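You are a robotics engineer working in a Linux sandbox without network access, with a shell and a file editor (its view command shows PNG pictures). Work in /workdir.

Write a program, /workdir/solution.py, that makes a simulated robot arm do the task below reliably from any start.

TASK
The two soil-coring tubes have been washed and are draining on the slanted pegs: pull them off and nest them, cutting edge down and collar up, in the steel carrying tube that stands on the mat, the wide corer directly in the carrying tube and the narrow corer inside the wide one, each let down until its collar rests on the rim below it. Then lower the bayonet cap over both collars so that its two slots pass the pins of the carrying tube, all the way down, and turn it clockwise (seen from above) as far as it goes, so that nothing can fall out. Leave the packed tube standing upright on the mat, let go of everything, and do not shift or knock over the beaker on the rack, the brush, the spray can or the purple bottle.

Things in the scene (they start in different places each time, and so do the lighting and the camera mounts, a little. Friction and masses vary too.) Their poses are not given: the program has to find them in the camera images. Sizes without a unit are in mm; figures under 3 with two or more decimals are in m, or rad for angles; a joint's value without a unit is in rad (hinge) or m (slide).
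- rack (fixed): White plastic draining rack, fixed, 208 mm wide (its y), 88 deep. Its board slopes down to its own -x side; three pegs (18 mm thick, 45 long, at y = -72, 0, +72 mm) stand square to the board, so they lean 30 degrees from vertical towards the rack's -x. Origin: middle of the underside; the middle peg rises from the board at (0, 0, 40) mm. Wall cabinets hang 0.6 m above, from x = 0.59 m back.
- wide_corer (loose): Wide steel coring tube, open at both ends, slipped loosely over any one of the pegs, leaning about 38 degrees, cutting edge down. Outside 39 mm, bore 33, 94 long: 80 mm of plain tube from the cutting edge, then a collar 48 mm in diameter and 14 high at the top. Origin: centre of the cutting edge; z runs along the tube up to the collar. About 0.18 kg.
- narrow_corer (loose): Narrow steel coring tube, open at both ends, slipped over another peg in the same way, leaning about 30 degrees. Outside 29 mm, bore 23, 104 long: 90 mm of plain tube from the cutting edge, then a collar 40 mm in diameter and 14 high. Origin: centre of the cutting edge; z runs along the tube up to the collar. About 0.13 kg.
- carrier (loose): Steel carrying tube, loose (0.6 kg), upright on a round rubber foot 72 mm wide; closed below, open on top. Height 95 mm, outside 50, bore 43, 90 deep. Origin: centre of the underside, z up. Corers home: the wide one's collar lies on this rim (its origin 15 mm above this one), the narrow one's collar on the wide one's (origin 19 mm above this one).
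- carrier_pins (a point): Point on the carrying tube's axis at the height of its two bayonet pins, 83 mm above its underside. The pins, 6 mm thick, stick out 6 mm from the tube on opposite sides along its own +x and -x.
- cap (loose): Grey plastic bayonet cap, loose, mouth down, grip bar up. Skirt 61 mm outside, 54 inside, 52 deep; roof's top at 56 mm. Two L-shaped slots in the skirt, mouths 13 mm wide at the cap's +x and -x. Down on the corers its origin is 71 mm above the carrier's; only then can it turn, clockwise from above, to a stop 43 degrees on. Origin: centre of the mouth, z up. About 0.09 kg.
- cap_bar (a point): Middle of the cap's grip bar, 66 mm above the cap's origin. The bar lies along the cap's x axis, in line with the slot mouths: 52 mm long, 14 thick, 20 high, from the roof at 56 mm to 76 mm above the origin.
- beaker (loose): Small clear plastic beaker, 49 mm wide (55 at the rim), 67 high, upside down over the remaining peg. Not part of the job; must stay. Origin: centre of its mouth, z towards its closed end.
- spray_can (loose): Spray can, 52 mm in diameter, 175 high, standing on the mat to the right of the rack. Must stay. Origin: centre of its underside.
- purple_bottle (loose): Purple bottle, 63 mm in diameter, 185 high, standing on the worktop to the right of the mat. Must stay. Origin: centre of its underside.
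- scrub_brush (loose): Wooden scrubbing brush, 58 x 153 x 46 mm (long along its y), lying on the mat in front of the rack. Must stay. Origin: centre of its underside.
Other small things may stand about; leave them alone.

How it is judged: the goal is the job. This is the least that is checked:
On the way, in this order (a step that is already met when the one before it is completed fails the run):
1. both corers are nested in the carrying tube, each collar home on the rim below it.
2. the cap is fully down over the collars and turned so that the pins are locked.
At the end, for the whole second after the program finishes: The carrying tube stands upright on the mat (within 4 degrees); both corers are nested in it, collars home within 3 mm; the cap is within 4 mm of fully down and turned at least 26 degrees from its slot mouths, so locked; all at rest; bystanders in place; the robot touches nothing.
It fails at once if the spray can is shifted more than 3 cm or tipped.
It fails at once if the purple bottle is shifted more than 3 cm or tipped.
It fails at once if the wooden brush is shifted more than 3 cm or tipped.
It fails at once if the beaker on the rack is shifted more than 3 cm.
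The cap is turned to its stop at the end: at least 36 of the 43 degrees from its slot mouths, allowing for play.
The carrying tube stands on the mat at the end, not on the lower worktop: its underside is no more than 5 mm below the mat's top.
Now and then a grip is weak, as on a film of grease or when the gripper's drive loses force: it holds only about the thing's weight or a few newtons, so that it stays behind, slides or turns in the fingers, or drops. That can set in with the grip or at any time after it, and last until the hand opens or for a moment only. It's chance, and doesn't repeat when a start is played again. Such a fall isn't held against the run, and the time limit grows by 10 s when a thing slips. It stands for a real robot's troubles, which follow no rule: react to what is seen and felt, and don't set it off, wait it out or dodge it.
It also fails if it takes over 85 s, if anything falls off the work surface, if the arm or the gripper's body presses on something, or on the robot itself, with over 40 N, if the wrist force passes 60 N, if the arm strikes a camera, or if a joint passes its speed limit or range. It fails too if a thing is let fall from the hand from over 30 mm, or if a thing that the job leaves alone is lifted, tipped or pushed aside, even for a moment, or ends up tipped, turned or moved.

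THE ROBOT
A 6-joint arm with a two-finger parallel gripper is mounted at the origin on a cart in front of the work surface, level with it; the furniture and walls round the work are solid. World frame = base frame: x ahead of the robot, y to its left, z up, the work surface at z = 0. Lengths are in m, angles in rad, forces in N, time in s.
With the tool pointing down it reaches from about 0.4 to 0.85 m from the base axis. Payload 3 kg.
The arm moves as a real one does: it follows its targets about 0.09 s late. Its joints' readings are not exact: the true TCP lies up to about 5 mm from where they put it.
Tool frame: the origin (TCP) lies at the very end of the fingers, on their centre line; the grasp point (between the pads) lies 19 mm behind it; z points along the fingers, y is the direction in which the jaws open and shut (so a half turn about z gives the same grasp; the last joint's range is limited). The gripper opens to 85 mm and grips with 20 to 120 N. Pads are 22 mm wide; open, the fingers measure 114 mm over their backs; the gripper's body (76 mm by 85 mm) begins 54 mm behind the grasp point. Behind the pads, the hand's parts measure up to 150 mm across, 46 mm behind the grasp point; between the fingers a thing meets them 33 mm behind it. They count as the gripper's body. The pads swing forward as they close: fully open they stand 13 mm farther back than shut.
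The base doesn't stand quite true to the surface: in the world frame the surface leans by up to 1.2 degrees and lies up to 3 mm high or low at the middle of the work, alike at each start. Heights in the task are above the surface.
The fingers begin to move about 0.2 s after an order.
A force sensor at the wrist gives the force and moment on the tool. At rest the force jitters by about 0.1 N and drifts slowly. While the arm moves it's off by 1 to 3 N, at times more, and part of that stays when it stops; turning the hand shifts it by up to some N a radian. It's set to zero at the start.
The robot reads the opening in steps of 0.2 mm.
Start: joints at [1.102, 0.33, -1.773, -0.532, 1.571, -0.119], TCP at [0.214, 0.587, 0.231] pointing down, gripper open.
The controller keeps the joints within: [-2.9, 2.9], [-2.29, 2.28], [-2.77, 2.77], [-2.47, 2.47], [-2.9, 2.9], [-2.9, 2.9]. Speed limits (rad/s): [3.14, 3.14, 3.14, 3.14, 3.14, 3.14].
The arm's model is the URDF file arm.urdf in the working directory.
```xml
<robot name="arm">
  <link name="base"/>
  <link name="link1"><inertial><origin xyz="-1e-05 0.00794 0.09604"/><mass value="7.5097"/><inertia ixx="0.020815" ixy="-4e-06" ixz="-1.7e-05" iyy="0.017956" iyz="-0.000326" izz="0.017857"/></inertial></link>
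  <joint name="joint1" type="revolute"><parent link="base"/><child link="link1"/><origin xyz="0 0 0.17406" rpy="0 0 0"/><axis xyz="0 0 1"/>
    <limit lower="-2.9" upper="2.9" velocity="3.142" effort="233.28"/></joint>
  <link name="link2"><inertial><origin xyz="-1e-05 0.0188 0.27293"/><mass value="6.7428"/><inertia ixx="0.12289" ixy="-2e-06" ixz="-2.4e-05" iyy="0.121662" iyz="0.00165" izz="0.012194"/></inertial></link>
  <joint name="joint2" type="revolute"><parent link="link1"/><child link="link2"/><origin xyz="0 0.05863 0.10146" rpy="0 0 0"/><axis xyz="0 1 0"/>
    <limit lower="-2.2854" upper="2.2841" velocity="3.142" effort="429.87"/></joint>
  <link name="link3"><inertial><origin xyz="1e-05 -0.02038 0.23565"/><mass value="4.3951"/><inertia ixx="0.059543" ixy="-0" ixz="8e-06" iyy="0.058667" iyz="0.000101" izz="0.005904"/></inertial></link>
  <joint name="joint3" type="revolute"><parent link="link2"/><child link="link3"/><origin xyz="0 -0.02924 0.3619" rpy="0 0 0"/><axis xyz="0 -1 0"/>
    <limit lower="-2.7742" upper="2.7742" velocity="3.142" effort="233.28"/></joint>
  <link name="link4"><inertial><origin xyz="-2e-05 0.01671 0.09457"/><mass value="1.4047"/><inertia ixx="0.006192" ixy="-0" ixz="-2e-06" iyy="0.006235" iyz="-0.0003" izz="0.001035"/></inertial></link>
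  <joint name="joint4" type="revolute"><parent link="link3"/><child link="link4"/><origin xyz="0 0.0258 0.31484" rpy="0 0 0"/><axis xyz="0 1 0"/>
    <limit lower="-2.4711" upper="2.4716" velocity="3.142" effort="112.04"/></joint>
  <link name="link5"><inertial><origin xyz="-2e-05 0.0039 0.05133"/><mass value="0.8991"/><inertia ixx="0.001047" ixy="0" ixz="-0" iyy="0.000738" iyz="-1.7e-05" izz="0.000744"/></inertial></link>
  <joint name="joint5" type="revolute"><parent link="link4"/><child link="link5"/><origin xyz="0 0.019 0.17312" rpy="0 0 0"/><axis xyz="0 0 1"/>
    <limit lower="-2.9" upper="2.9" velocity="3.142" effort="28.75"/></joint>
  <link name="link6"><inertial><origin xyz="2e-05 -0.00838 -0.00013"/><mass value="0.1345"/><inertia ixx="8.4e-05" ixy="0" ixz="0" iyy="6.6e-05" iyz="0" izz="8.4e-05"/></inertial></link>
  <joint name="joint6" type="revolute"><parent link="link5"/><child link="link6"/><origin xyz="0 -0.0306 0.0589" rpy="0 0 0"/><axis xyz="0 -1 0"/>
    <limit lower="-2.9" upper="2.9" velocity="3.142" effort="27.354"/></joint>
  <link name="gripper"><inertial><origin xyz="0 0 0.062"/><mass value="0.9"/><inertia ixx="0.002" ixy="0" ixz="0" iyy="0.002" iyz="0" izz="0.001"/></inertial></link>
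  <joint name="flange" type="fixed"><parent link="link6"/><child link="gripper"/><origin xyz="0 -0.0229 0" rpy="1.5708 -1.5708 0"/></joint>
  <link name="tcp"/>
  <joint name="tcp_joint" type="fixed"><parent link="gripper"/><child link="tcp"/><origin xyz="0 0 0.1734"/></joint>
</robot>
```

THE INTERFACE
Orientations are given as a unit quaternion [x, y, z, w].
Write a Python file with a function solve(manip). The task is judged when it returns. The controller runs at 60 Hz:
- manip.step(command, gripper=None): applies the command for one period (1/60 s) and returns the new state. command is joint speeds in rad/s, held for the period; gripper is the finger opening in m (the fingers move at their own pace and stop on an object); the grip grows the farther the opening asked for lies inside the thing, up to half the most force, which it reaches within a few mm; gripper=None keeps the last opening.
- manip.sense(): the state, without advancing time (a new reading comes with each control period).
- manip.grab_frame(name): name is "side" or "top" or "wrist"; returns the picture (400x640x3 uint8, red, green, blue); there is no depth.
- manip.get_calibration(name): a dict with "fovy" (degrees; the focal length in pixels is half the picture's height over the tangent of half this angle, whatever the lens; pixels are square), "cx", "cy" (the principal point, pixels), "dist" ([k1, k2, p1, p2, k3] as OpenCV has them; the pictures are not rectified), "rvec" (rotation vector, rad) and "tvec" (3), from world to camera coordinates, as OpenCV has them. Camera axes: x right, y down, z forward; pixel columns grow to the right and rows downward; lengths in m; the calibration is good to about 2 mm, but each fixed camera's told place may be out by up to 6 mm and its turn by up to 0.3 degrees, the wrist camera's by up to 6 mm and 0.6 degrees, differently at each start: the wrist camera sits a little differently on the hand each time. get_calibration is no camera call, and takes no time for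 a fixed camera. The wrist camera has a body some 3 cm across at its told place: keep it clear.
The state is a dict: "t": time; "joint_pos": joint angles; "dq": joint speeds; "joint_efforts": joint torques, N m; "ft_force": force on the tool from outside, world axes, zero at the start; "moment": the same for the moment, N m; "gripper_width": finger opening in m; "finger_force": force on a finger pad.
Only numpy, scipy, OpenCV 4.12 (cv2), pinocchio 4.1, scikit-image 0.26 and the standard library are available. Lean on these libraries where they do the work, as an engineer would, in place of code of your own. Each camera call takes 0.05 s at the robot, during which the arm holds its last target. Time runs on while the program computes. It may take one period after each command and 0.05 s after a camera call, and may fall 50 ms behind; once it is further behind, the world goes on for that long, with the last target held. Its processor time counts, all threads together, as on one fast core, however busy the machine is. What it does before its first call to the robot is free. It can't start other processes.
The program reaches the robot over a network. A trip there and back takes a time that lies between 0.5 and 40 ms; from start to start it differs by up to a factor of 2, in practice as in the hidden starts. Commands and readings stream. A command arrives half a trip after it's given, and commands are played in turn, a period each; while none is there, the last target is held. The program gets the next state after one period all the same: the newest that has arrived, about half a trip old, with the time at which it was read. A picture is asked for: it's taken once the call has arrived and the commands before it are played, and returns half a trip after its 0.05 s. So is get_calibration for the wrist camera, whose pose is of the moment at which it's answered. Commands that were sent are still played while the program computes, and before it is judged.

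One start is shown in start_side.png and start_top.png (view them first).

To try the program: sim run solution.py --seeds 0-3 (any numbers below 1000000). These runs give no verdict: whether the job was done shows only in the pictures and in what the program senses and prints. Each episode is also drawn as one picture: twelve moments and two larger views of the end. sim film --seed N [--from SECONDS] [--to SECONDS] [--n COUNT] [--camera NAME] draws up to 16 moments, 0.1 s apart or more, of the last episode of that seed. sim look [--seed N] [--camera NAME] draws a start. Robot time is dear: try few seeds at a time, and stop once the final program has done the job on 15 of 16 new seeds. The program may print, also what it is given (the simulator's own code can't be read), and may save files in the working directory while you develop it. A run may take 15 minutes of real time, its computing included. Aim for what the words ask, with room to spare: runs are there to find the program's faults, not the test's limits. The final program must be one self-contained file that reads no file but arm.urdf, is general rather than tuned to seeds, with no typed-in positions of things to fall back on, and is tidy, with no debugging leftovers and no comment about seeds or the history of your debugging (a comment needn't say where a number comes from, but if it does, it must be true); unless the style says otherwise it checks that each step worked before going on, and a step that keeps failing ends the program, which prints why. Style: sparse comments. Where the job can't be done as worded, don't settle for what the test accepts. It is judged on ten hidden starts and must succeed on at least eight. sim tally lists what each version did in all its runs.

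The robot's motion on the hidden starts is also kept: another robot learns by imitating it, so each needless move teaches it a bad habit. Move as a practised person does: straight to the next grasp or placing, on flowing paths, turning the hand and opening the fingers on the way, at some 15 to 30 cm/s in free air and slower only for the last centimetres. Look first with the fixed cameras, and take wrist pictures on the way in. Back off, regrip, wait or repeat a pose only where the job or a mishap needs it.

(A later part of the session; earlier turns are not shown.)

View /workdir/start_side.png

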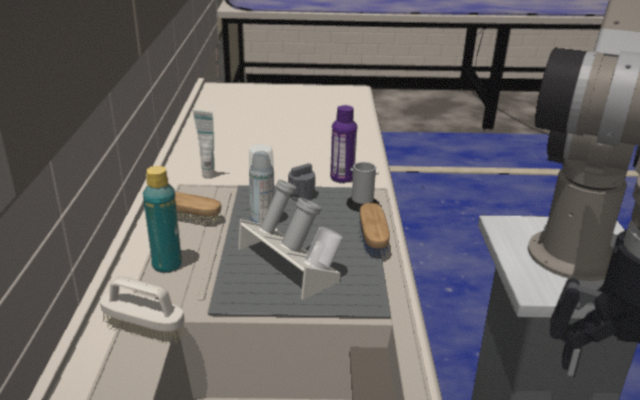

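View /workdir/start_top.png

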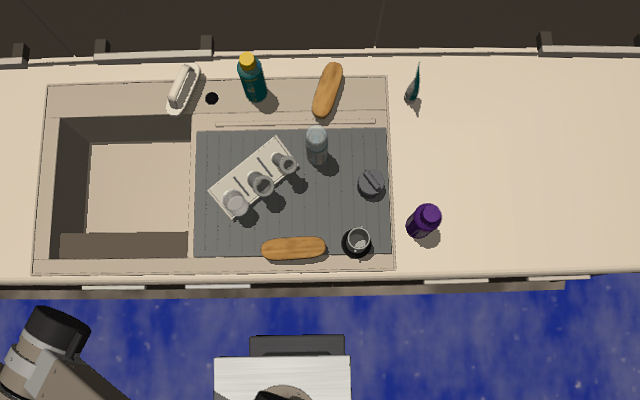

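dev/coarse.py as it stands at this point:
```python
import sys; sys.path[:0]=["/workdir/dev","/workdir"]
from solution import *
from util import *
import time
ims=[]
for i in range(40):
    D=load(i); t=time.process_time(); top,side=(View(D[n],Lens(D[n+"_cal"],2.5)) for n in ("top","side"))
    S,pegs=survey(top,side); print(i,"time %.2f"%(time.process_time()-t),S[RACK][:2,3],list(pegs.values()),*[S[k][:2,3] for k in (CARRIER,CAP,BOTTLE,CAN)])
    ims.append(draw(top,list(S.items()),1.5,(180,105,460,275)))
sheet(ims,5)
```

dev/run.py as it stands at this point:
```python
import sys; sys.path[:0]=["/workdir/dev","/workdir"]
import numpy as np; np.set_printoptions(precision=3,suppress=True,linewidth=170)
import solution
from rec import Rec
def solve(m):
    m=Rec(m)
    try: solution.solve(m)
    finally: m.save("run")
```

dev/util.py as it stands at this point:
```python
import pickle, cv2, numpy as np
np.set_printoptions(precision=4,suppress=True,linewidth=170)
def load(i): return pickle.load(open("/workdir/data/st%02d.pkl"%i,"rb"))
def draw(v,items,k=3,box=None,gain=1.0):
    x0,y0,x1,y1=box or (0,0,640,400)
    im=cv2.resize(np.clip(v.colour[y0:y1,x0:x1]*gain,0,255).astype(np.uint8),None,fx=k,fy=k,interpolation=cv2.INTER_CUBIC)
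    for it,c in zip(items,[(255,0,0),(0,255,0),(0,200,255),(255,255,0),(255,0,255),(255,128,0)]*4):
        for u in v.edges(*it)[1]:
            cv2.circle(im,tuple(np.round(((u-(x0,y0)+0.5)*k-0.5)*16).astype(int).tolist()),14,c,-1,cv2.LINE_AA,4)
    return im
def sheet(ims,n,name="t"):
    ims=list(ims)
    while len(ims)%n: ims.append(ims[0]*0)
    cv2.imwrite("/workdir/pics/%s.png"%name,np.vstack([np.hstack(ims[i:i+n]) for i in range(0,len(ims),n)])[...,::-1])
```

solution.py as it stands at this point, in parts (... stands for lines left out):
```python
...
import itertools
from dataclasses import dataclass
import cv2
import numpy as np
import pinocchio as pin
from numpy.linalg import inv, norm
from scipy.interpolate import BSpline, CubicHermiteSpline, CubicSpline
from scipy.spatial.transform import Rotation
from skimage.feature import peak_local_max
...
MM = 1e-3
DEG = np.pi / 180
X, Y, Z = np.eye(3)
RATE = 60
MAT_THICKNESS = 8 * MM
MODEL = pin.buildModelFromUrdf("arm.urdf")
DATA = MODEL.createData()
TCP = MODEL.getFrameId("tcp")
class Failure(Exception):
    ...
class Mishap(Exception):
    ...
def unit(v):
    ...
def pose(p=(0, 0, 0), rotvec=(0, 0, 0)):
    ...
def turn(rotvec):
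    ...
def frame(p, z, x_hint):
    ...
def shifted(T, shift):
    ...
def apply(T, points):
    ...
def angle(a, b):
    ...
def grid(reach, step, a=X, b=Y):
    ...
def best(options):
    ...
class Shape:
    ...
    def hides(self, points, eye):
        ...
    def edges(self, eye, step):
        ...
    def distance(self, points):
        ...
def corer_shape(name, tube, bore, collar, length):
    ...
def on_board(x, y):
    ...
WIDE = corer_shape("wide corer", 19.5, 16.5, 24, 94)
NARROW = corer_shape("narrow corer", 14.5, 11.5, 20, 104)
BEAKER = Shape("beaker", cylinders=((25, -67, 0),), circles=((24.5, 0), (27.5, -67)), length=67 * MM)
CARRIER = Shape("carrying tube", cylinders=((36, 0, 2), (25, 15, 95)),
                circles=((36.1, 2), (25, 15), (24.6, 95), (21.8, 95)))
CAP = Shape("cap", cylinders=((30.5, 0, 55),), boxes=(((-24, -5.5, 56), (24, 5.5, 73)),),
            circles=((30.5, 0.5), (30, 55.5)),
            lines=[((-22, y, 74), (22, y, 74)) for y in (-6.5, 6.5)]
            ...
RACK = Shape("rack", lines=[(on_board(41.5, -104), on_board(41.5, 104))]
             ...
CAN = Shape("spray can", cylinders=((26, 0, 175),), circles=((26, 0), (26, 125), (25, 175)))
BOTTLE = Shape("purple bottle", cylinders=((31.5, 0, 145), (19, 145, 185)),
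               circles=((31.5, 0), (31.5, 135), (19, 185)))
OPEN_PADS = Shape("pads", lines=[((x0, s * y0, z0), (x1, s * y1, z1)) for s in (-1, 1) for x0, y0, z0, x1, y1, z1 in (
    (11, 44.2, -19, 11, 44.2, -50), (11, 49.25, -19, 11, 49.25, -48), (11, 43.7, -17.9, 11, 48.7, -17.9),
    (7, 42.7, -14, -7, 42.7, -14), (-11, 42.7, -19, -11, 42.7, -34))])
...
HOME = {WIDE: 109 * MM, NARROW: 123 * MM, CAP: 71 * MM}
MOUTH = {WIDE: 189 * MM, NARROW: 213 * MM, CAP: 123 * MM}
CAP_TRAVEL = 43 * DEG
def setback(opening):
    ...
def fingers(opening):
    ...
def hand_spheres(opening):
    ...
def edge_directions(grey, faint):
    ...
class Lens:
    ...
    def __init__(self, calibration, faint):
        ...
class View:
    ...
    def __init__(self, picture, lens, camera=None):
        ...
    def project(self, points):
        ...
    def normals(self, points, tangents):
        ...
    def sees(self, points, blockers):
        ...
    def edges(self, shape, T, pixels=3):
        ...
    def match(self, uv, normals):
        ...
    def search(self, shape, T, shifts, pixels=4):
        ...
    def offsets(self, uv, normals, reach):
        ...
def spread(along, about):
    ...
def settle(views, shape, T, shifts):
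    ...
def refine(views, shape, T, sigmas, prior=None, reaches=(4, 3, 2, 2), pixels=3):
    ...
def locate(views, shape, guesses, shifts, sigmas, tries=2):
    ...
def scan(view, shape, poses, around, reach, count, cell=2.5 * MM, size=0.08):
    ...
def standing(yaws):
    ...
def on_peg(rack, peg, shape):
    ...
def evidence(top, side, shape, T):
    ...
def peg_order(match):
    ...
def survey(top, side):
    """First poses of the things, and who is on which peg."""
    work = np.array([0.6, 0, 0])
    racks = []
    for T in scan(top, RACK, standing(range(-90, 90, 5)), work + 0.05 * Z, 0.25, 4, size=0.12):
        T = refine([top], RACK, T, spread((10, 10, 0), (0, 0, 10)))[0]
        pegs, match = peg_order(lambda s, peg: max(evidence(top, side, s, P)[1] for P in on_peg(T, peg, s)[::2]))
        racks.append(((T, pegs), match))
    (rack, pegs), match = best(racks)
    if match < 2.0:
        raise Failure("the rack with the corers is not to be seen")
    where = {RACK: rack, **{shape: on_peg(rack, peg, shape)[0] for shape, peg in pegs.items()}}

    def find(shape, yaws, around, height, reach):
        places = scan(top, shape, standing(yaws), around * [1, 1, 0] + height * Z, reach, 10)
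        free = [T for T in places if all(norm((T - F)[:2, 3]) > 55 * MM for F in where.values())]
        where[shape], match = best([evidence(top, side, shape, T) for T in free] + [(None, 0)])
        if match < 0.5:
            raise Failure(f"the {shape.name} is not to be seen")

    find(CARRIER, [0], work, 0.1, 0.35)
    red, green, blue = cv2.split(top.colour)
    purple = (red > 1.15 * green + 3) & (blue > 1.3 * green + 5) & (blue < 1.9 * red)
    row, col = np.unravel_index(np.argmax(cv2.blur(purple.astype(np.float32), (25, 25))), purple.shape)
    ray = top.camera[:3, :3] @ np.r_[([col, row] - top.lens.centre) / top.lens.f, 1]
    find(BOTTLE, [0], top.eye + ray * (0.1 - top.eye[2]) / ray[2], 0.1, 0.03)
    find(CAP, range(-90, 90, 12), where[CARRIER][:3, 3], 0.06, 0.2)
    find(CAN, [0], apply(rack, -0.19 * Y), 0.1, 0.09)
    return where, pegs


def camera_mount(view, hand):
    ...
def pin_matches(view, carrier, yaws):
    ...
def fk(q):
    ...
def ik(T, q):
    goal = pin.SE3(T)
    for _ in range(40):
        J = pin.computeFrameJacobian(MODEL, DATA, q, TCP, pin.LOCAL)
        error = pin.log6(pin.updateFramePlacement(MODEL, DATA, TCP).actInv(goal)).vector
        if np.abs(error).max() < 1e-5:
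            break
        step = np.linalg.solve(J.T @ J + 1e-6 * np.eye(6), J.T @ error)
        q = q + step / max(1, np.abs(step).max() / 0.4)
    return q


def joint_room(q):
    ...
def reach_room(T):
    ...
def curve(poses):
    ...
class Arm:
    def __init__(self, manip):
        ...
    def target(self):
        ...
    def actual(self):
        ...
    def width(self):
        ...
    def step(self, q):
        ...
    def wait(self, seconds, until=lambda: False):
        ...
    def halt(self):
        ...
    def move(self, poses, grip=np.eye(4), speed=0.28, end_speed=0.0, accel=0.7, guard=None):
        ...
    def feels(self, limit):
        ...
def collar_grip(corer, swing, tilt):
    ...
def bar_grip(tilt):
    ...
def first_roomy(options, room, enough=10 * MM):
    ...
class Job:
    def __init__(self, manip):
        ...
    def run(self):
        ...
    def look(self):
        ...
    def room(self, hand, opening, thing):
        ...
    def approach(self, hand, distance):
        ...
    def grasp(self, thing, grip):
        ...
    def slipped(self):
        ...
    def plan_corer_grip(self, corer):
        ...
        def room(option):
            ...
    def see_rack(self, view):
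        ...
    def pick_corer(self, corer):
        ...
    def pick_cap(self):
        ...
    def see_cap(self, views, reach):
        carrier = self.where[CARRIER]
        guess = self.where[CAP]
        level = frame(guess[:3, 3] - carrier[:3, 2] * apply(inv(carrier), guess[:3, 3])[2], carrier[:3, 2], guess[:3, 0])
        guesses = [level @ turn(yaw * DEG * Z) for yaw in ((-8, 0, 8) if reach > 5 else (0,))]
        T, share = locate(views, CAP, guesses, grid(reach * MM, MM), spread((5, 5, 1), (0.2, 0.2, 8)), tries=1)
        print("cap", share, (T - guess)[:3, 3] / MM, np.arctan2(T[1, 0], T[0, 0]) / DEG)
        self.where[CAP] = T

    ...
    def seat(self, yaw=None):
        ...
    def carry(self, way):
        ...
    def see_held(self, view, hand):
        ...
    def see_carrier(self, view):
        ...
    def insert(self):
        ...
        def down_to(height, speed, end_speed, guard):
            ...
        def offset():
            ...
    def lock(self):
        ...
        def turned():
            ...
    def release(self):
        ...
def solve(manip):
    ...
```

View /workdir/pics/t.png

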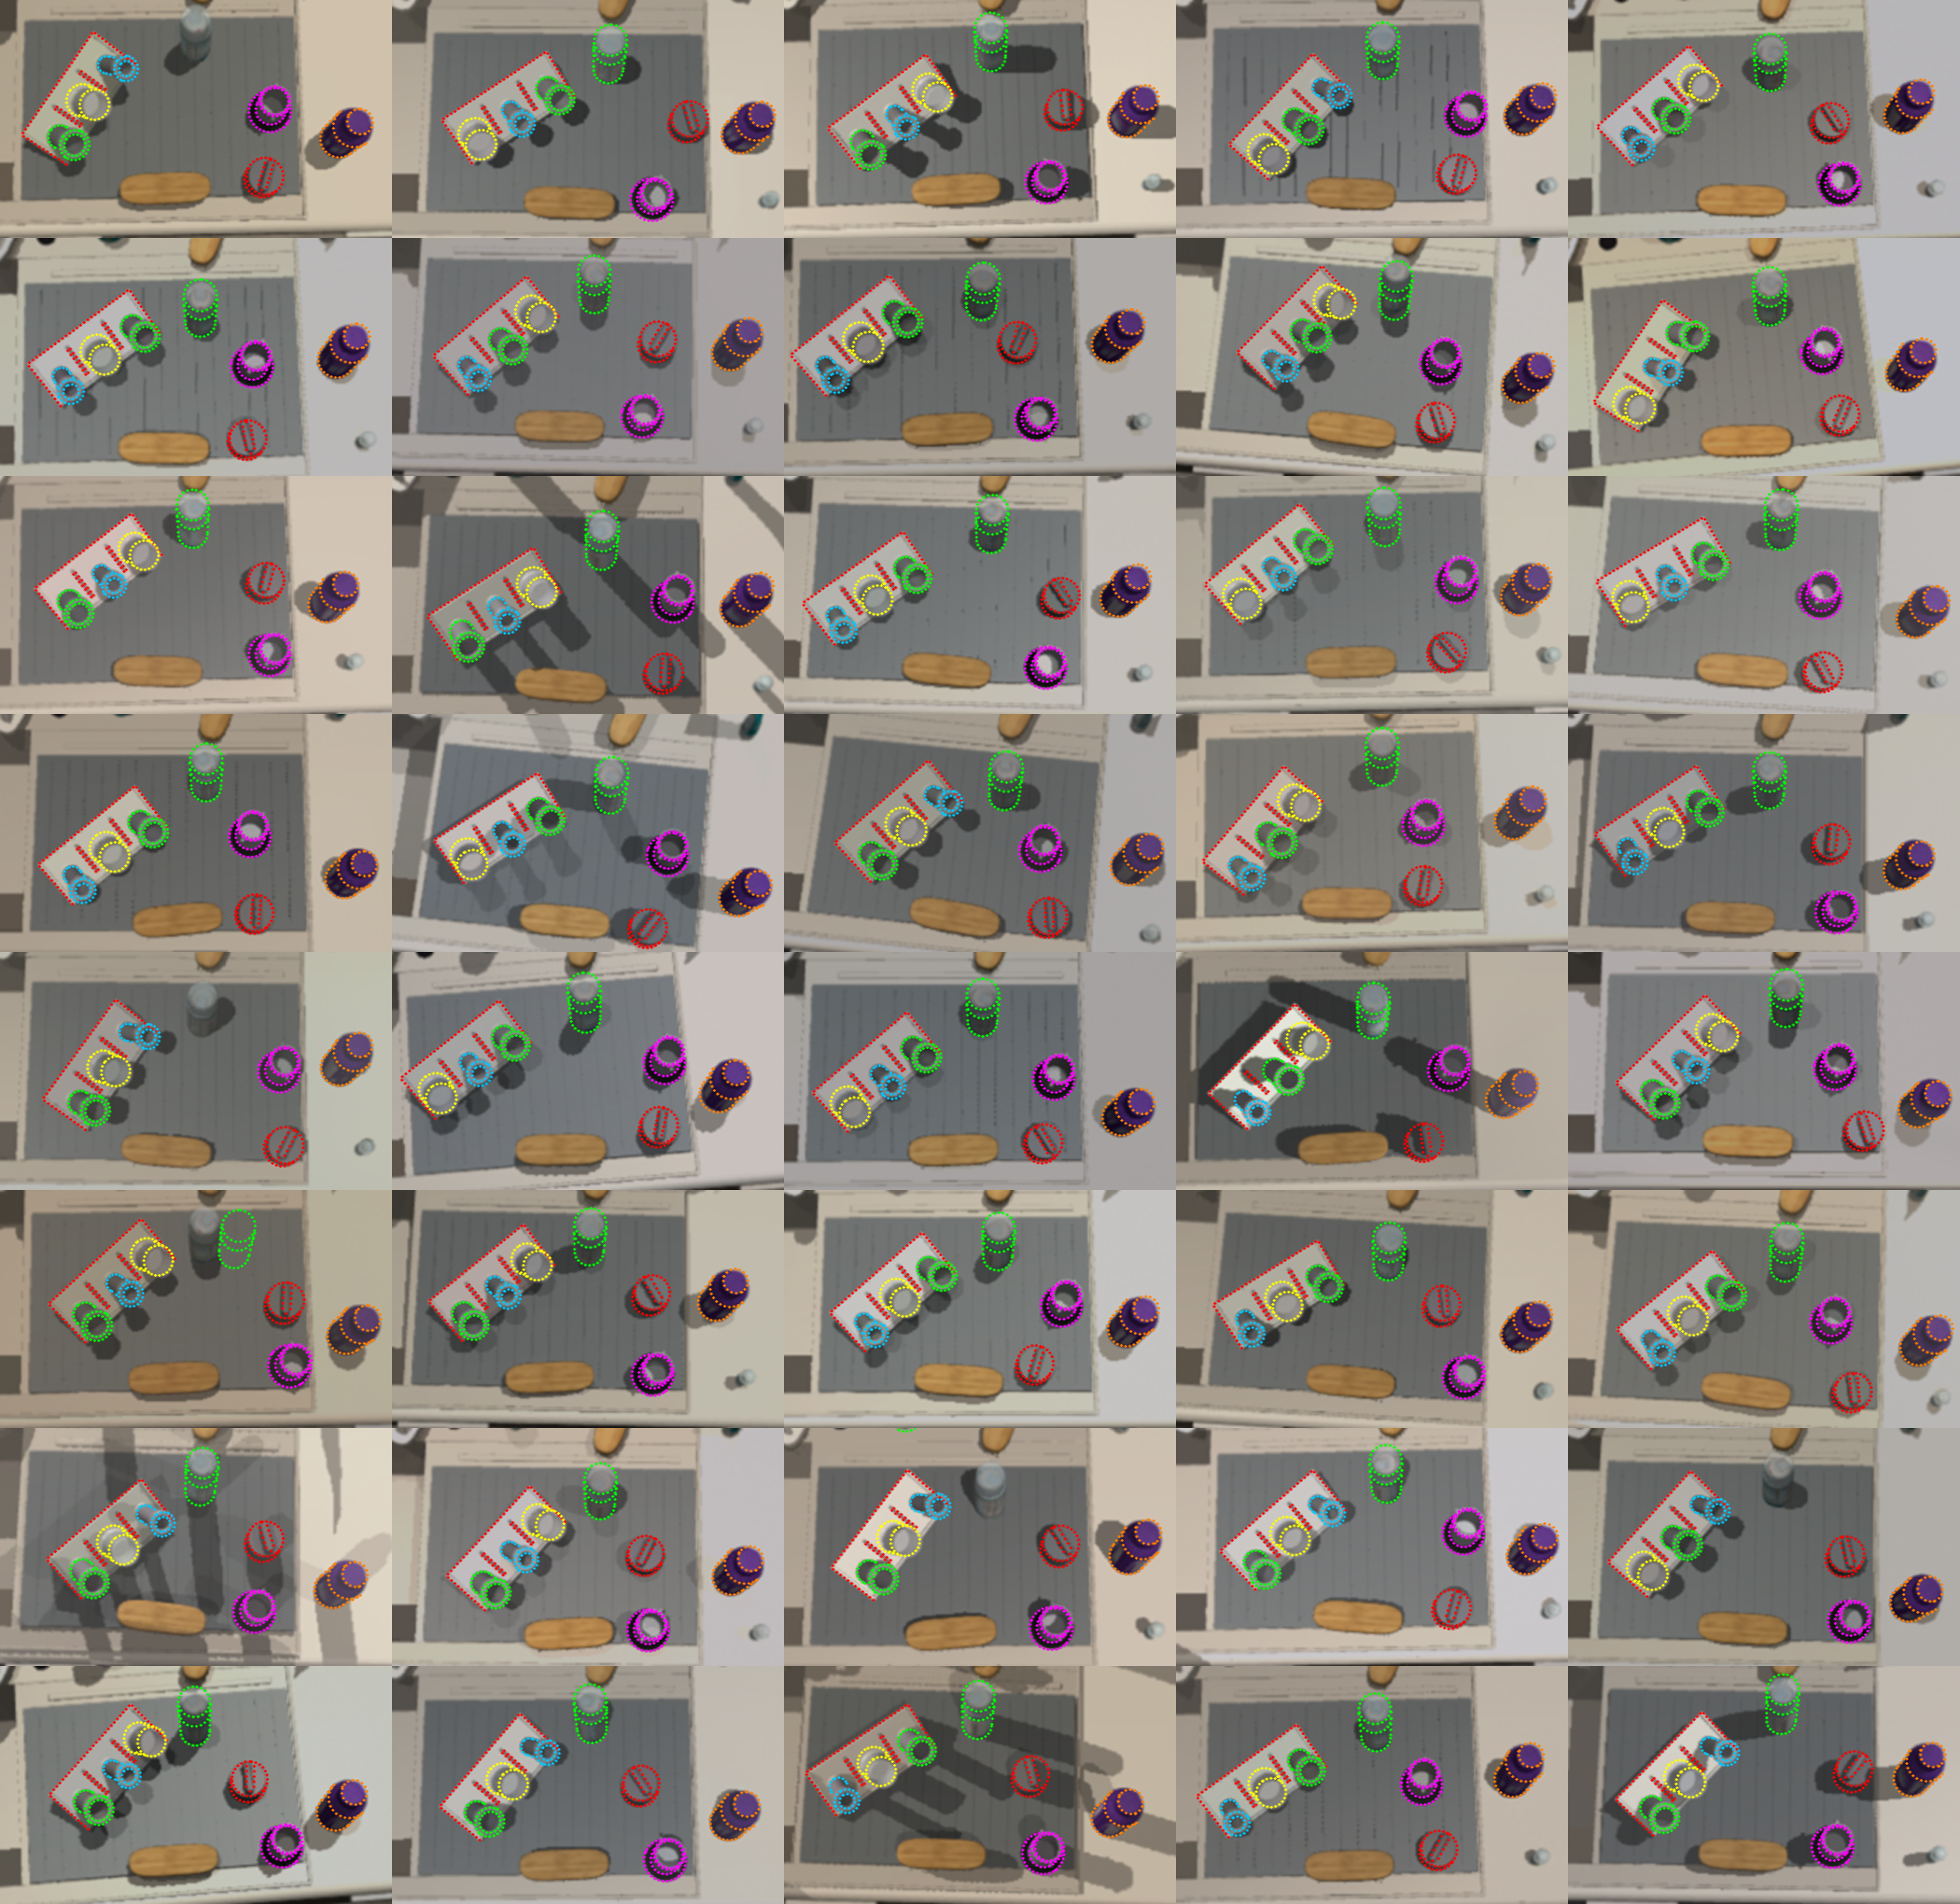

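```bash
cd /workdir; python - <<'E'
s=open("solution.py").read()
s=s.replace("find(CAN, [0], apply(rack, -0.19 * Y), 0.1, 0.09)","find(CAN, [0], rack[:3, 3] - 0.18 * Y, 0.1, 0.13)").replace("height * Z, reach, 10)","height * Z, reach, 16)")
s=s.replace("((-8, 0, 8) if reach > 5","((-16, -8, 0, 8, 16) if reach > 5")
open("solution.py","w").write(s)
E
python dev/coarse.py | awk '{print $1,$3,$(NF-2),$(NF-1),$NF}' | column -c 200; sim run dev/run.py --seeds 0-1
```

```text
seed 0: ran (2.09 s, 0.53 s of it while the program computed)
  peaks (forces smoothed over 0.04 s; joint_speed as a share of its limit): {'wrist_N': 0.03, 'joint_speed': 0.0}
  printed:
    grip [ 0. 35.] -0.018816582198323734
    stopped: the way leads out of the arm's range
    saved run 1
seed 1: ran (2.11 s, 0.54 s of it while the program computed)
  peaks (forces smoothed over 0.04 s; joint_speed as a share of its limit): {'wrist_N': 0.03, 'joint_speed': 0.0}
  printed:
    grip [50. 40.] -0.04872644959888303
    stopped: the way leads out of the arm's range
    saved run 0
2 run
bash: column: command not found
```

```bash
cd /workdir; python dev/coarse.py | awk '{printf "%s %s %s %s | ", $1,$(NF-2),$(NF-1),$NF}'; echo; cat > dev/a.py <<'E'
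import sys; sys.path[:0]=["/workdir/dev","/workdir"]
from solution import *
from util import *
D=load(1); top,side=(View(D[n],Lens(D[n+"_cal"],2.5)) for n in ("top","side"))
S,pegs=survey(top,side)
h=S[WIDE]@inv(collar_grip(WIDE,0,20*DEG)); print(S[WIDE],h, reach_room(h))
c,r=hand_spheres(0.062); c=apply(h,c)
for s,T in S.items():
    if s.cylinders: print(s.name,(s.distance(apply(inv(T),c))-r)*1e3)
E
python dev/a.py
```

```text
0 [ 0.6413 -0.0847] | 1 [ 0.6383 -0.1006] | 2 [ 0.6434 -0.0995] | 3 [ 0.6265 -0.0961] | 4 [ 0.6179 -0.0953] | 5 [ 0.6138 -0.0962] | 6 [ 0.6318 -0.0933] | 7 [ 0.6181 -0.1028] | 8 [ 0.6394 -0.0897] | 9 0.6259 -0.108 ] | 10 [ 0.6462 -0.0961] | 11 [ 0.6207 -0.0957] | 12 [ 0.6402 -0.1001] | 13 [ 0.6351 -0.0928] | 14 [ 0.6427 -0.0895] | 15 [ 0.6351 -0.0888] | 16 [ 0.6251 -0.0899] | 17 [ 0.6267 -0.0992] | 18 [ 0.6283 -0.1066] | 19 [ 0.6319 -0.0928] | 20 [ 0.627 -0.0907] | 21 [ 0.633 -0.0953] | 22 [ 0.6311 -0.0823] | 23 [ 0.6177 -0.1013] | 24 [ 0.6201 -0.0957] | 25 [ 0.6248 -0.0881] | 26 [ 0.633 -0.0956] | 27 0.6232 -0.108 ] | 28 [ 0.6173 -0.0852] | 29 [ 0.6221 -0.0992] | 30 [ 0.6325 -0.0996] | 31 [ 0.6301 -0.0959] | 32 [ 0.6275 -0.0868] | 33 [ 0.6306 -0.0945] | 34 0.6498 -0.091 ] | 35 [ 0.6372 -0.0942] | 36 [ 0.6359 -0.0872] | 37 [ 0.6405 -0.0937] | 38 [ 0.6324 -0.0849] | 39 [ 0.6408 -0.1017] | 
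[[ 0.7144 -0.5652 -0.4125  0.5574]
 [ 0.4895  0.825  -0.2826 -0.0205]
 [ 0.5    -0.      0.866   0.1264]
 [ 0.      0.      0.      1.    ]] [[ 0.8124  0.5652  0.1433  0.56  ]
 [ 0.5566 -0.825   0.0981 -0.0187]
 [ 0.1736  0.     -0.9848  0.114 ]
 [ 0.      0.      0.      1.    ]] -0.03404727955401309
wide corer [ 53.0269  87.2837 128.8131 111.4866   5.9934   5.999   10.246   34.2464  76.9114  57.5085   5.9934   5.999   10.246   34.2464  76.9114  57.5085]
narrow corer [ 60.6052  91.2476 130.1561 128.7326  13.6571  12.5971   6.595   17.2175  58.4582  40.3293  81.9129  81.5268  77.3197  90.387  117.7955 103.473 ]
beaker [129.5621 155.31   189.5999 189.8853  83.8807  82.5575  82.3806  83.338  112.2934  99.1889 150.9698 150.2084 149.8043 165.3951 192.8216 178.9607]
carrying tube [167.5041 183.5021 208.5182 263.5965 187.9757 199.2316 187.9722 191.081  205.818  197.8703 174.2406 186.2129 174.0564 173.0245 186.0554 179.1518]
purple bottle [233.8646 238.3738 244.8996 297.4898 295.9576 303.1223 292.7181 296.2132 304.0475 298.8508 243.5283 251.998  238.3251 223.2819 218.9996 220.6817]
cap [195.1358 216.5582 246.2086 267.2978 212.5063 219.4621 215.3157 228.5765 253.119  240.7899 161.3105 169.9859 164.1762 163.8684 184.6306 175.1425]
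spray can [ 58.8134  77.7926 108.8823  86.526  117.5773 115.971  112.6244 121.2032 133.7727 125.7894  50.5402  47.5752  42.3116  28.6206  34.2123  28.5266]
```

```bash
cd /workdir; python - <<'E'
s=open("solution.py").read()
s=s.replace('''    goal = pin.SE3(T)
    for _ in range(40):
        J = pin.computeFrameJacobian(MODEL, DATA, q, TCP, pin.LOCAL)
        error = pin.log6(pin.updateFramePlacement(MODEL, DATA, TCP).actInv(goal)).vector
        if np.abs(error).max() < 1e-5:
            break
''','''    for _ in range(40):
        error = pin.log6(inv(fk(q)) @ T).vector
        if np.abs(error).max() < 1e-5:
            break
        J = pin.computeFrameJacobian(MODEL, DATA, q, TCP, pin.LOCAL)
''')
open("solution.py","w").write(s)
E
cat > dev/dry.py <<'E'
"""Kinematic dry run of the planner over the stored stills (vision after the survey is stubbed)."""
import sys; sys.path[:0]=["/workdir/dev","/workdir"]
import solution as S, io, contextlib, time
from solution import *
from util import *
Q0=load(0)["s"]["joint_pos"]
class Fake:
    def __init__(s,D): s.D=D; s.q=Q0.copy(); s.t=0; s.w=0.085; s.job=None; s.gaps={}; s.jr=9; s.rr=9; s.vmax=0
    def sense(s): return dict(t=s.t,joint_pos=s.q.copy(),dq=np.zeros(6),ft_force=np.zeros(3),moment=np.zeros(3),gripper_width=s.w,finger_force=60)
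    def get_calibration(s,n): return s.D[n+"_cal"]
    def grab_frame(s,n): s.t+=0.08; return s.D[n]
    def step(s,c,gripper=None):
        s.q=s.q+c/60; s.t+=1/60; j=s.job; s.vmax=max(s.vmax,abs(c).max())
        if gripper: s.w=j.held.width if j.held and gripper<j.held.width else gripper
        h=fk(s.q); s.rr=min(s.rr,norm(DATA.oMi[4].translation[:2])); s.jr=min(s.jr,joint_room(s.q))
        c,r=hand_spheres(s.w); c=apply(h,c)
        for sh,T in j.where.items():
            if not sh.cylinders or sh is j.held or sh in j.packed or sh is j.cur: continue
            if sh is not CARRIER or not j.held:
                s.note("h-"+sh.name[:6],(sh.distance(apply(inv(T),c))-r).min())
            if j.held and sh is not CARRIER:
                r0,z0,z1=np.array(j.held.cylinders[0])*MM; P=apply(h@j.grip,np.outer(np.linspace(z0,z1,8),Z))
                s.note("o-"+sh.name[:6],(sh.distance(apply(inv(T),P))-r0).min())
        return s.sense()
    def note(s,k,v): s.gaps[k]=min(s.gaps.get(k,9),v)
class J(Job):
    cur=None
    def see_rack(s,v): pass
    def see_cap(s,*a): s.cur=CAP
    def see_held(s,*a): pass
    def see_carrier(s,v):
        for sh in s.packed: s.where[sh]=s.where[CARRIER]@pose(HOME[sh]*Z)
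        s.carrier_views.append((v,s.where[CARRIER]))
    def pick_corer(s,c): s.cur=c; Job.pick_corer(s,c)
    def grasp(s,t,g):
        try: Job.grasp(s,t,g)
        except Mishap: s.held,s.grip=t,g; s.arm.wait(0.3)
    def insert(s):
        try: Job.insert(s)
        except Mishap: s.where[s.held]=s.arm.actual@s.grip
S.locate=lambda v,sh,g,*a,**k:(g[0],1.0)
S.pin_matches=lambda v,T,y:-abs(y-0.3)
for i in range(int(sys.argv[1])):
    m=Fake(load(i)); out=io.StringIO()
    with contextlib.redirect_stdout(out):
        m.job=J(m)
        try: m.job.run()
        except Failure as e: print("grip FAIL",e)
    print(i,"%.1fs jr %.2f rr %.3f v %.1f"%(m.t,m.jr,m.rr,m.vmax),{k:int(v*1e3) for k,v in m.gaps.items() if v<0.02},[l[:24] for l in out.getvalue().split("\n") if "grip" in l])
E
python dev/dry.py 40
```

```text
0 26.1s jr 0.24 rr 0.188 v 1.9 {'h-carryi': 1} ['grip [ 0. 20.] 0.0197048', 'grip [ 0. 20.] 0.0374205', 'cap grip 0.0 0.021263621']
1 26.0s jr 0.23 rr 0.210 v 1.7 {'h-narrow': 6, 'h-carryi': 1} ['grip [ 0. 20.] 0.0125949', 'grip [ 0. 20.] 0.0317754', 'cap grip 10.0 0.02252320']
2 26.0s jr 0.19 rr 0.174 v 1.9 {'h-narrow': 6, 'h-carryi': 1, 'h-purple': 16} ['grip [ 0. 20.] 0.0125949', 'grip [ 0. 20.] 0.0273739', 'cap grip 0.0 0.016533438']
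3 26.1s jr 0.32 rr 0.188 v 1.9 {'h-narrow': 6, 'h-carryi': 1, 'h-spray ': 17} ['grip [ 0. 20.] 0.0125949', 'grip [ 0. 20.] 0.0226335', 'cap grip 0.0 0.030643635']
4 26.6s jr 0.27 rr 0.194 v 1.7 {'h-narrow': 6, 'h-carryi': 1} ['grip [ 0. 20.] 0.0125949', 'grip [ 0. 20.] 0.0227263', 'cap grip 0.0 0.037678321']
5 26.5s jr 0.22 rr 0.195 v 1.9 {'h-carryi': 1, 'h-spray ': 10} ['grip [ 0. 20.] 0.0105413', 'grip [ 0. 20.] 0.0225622', 'cap grip 0.0 0.016622213']
6 26.5s jr 0.23 rr 0.181 v 1.9 {'h-narrow': 6, 'h-carryi': 1} ['grip [ 0. 20.] 0.0125949', 'grip [ 0. 20.] 0.0188533', 'cap grip 0.0 0.039666239']
7 27.0s jr 0.26 rr 0.190 v 1.9 {'h-carryi': 1, 'h-spray ': 15} ['grip [ 0. 20.] 0.0269944', 'grip [ 0. 20.] 0.0212455', 'cap grip 0.0 0.015903192']
8 26.1s jr 0.31 rr 0.209 v 1.7 {'h-narrow': 6, 'h-carryi': 1, 'h-spray ': 13} ['grip [ 0. 20.] 0.0125949', 'grip [ 0. 20.] 0.0273464', 'cap grip 0.0 0.025924425']
9 26.4s jr 0.33 rr 0.230 v 1.9 {'h-narrow': 6, 'h-carryi': 1, 'h-spray ': 7} ['grip [ 0. 20.] 0.0125949', 'grip [ 0. 20.] 0.0341671', 'cap grip 0.0 0.027814267']
10 26.6s jr 0.28 rr 0.201 v 1.8 {'h-narrow': 6, 'h-carryi': 1, 'h-purple': 15} ['grip [ 0. 20.] 0.0125949', 'grip [ 0. 20.] 0.0365174', 'cap grip 0.0 0.015111240']
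11 26.5s jr 0.21 rr 0.171 v 1.9 {'h-narrow': 6, 'h-carryi': 1, 'h-spray ': 14, 'o-narrow': 18} ['grip [ 0. 25.] 0.0127144', 'grip [ 0. 20.] 0.0209127', 'cap grip 0.0 0.023538559']
12 26.8s jr 0.21 rr 0.173 v 1.7 {'h-carryi': 1, 'h-purple': 16} ['grip [ 0. 20.] 0.0269944', 'grip [ 0. 20.] 0.0160725', 'cap grip 0.0 0.016062690']
13 26.5s jr 0.29 rr 0.228 v 1.2 {'h-narrow': 6, 'h-carryi': 1, 'h-spray ': 8} ['grip [ 0. 20.] 0.0125949', 'grip [ 0. 20.] 0.0374205', 'cap grip 0.0 0.023760999']
14 26.0s jr 0.23 rr 0.210 v 1.3 {'h-narrow': 6, 'h-carryi': 1} ['grip [ 0. 20.] 0.0125949', 'grip [ 0. 20.] 0.0314270', 'cap grip 0.0 0.017813365']
15 26.5s jr 0.22 rr 0.168 v 1.8 {'h-carryi': 1, 'h-spray ': 10} ['grip [ 0. 20.] 0.0269944', 'grip [ 0. 25.] 0.0119901', 'cap grip 0.0 0.018451657']
16 26.6s jr 0.23 rr 0.210 v 1.8 {'h-narrow': 6, 'h-carryi': 1, 'h-spray ': 18} ['grip [ 0. 20.] 0.0125949', 'grip [ 0. 20.] 0.0299938', 'cap grip 0.0 0.017977349']
17 25.3s jr 0.23 rr 0.185 v 1.9 {'h-carryi': 1, 'h-spray ': 14} ['grip [ 0. 20.] 0.0190036', 'grip [ 0. 20.] 0.0143046', 'cap grip 0.0 0.023761033']
18 26.4s jr 0.22 rr 0.169 v 1.8 {'h-narrow': 6, 'h-carryi': 1, 'h-spray ': 19} ['grip [ 0. 20.] 0.0125949', 'grip [ 0. 25.] 0.0123241', 'cap grip 0.0 0.022200909']
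19 27.1s jr 0.29 rr 0.200 v 1.9 {'h-carryi': 1} ['grip [ 0. 20.] 0.0243151', 'grip [ 0. 20.] 0.0242828', 'cap grip 0.0 0.034847338']
20 26.2s jr 0.21 rr 0.177 v 1.9 {'h-carryi': 1, 'h-spray ': 10} ['grip [ 0. 20.] 0.0167173', 'grip [ 0. 20.] 0.0193315', 'cap grip 0.0 0.025619293']
21 26.8s jr 0.33 rr 0.227 v 1.9 {'h-narrow': 6, 'h-carryi': 1, 'h-spray ': 10} ['grip [ 0. 20.] 0.0125949', 'grip [ 0. 20.] 0.0339371', 'cap grip 0.0 0.027768942']
22 26.3s jr 0.26 rr 0.208 v 1.2 {'h-narrow': 6, 'h-carryi': 1, 'h-spray ': 17} ['grip [ 0. 20.] 0.0125949', 'grip [ 0. 20.] 0.0267666', 'cap grip 0.0 0.020919216']
23 26.9s jr 0.19 rr 0.168 v 1.9 {'h-narrow': 6, 'h-carryi': 1, 'h-spray ': 7} ['grip [ 0. 20.] 0.0125949', 'grip [ 0. 20.] 0.0108187', 'cap grip 0.0 0.018653052']
24 26.2s jr 0.14 rr 0.169 v 1.4 {'h-narrow': 6, 'h-carryi': 1, 'h-purple': 17, 'h-spray ': 13} ['grip [ 0. 20.] 0.0116600', 'grip [ 0. 20.] 0.0292887', 'cap grip -20.0 0.0123315']
25 26.4s jr 0.25 rr 0.191 v 1.9 {'h-narrow': 6, 'h-carryi': 1} ['grip [ 0. 20.] 0.0125949', 'grip [ 0. 20.] 0.0356655', 'cap grip 0.0 0.024268238']
26 26.2s jr 0.25 rr 0.192 v 1.7 {'h-narrow': 6, 'h-carryi': 1} ['grip [ 0. 20.] 0.0125949', 'grip [ 0. 20.] 0.0354173', 'cap grip 0.0 0.032101327']
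27 26.9s jr 0.23 rr 0.179 v 1.9 {'h-carryi': 1, 'h-spray ': 6} ['grip [ 0. 20.] 0.0203945', 'grip [ 0. 20.] 0.0181913', 'cap grip 0.0 0.022769937']
28 27.1s jr 0.22 rr 0.178 v 1.8 {'h-carryi': 1} ['grip [ 0. 20.] 0.0269944', 'grip [ 0. 20.] 0.0174830', 'cap grip 0.0 0.049008788']
29 26.4s jr 0.23 rr 0.172 v 1.6 {'h-carryi': 1, 'h-spray ': 12} ['grip [ 0. 20.] 0.0269944', 'grip [ 0. 25.] 0.0158271', 'cap grip 0.0 0.023856481']
30 25.5s jr 0.20 rr 0.170 v 1.9 {'h-carryi': 1} ['grip [ 0. 25.] 0.0132161', 'grip [ 0. 20.] 0.0351121', 'cap grip 0.0 0.060774102']
31 26.1s jr 0.20 rr 0.174 v 1.9 {'h-narrow': 6, 'h-carryi': 1} ['grip [ 0. 20.] 0.0125949', 'grip [ 0. 20.] 0.0331631', 'cap grip 0.0 0.035478713']
32 26.0s jr 0.25 rr 0.194 v 1.7 {'h-carryi': 1, 'h-spray ': 15} ['grip [ 0. 20.] 0.0236941', 'grip [-10.  20.] 0.01577', 'cap grip 0.0 0.036456827']
33 26.2s jr 0.22 rr 0.182 v 1.9 {'h-carryi': 1, 'h-spray ': 7} ['grip [ 0. 20.] 0.0172920', 'grip [ 0. 20.] 0.0281012', 'cap grip 0.0 0.023322589']
34 26.3s jr 0.31 rr 0.220 v 1.8 {'h-narrow': 6, 'h-carryi': 1} ['grip [ 0. 20.] 0.0125949', 'grip [ 0. 20.] 0.0288651', 'cap grip 0.0 0.061418054']
35 26.4s jr 0.30 rr 0.199 v 1.9 {'h-narrow': 6, 'h-carryi': 1} ['grip [ 0. 20.] 0.0125949', 'grip [ 0. 20.] 0.0374205', 'cap grip 0.0 0.057882276']
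36 26.0s jr 0.21 rr 0.177 v 1.8 {'h-carryi': 1, 'h-spray ': 14} ['grip [ 0. 20.] 0.0165491', 'grip [ 0. 20.] 0.0144559', 'cap grip 0.0 0.030290669']
37 26.9s jr 0.26 rr 0.191 v 1.9 {'h-carryi': 1} ['grip [ 0. 20.] 0.0269944', 'grip [ 0. 20.] 0.0216179', 'cap grip 0.0 0.048148455']
38 26.8s jr 0.24 rr 0.184 v 1.9 {'h-carryi': 1, 'h-spray ': 10} ['grip [ 0. 20.] 0.0269944', 'grip [ 0. 20.] 0.0190582', 'cap grip 0.0 0.025015479']
39 26.2s jr 0.20 rr 0.171 v 1.9 {'h-carryi': 1} ['grip [10. 20.] 0.0129138', 'grip [ 0. 20.] 0.0374205', 'cap grip 0.0 0.023174515']
```

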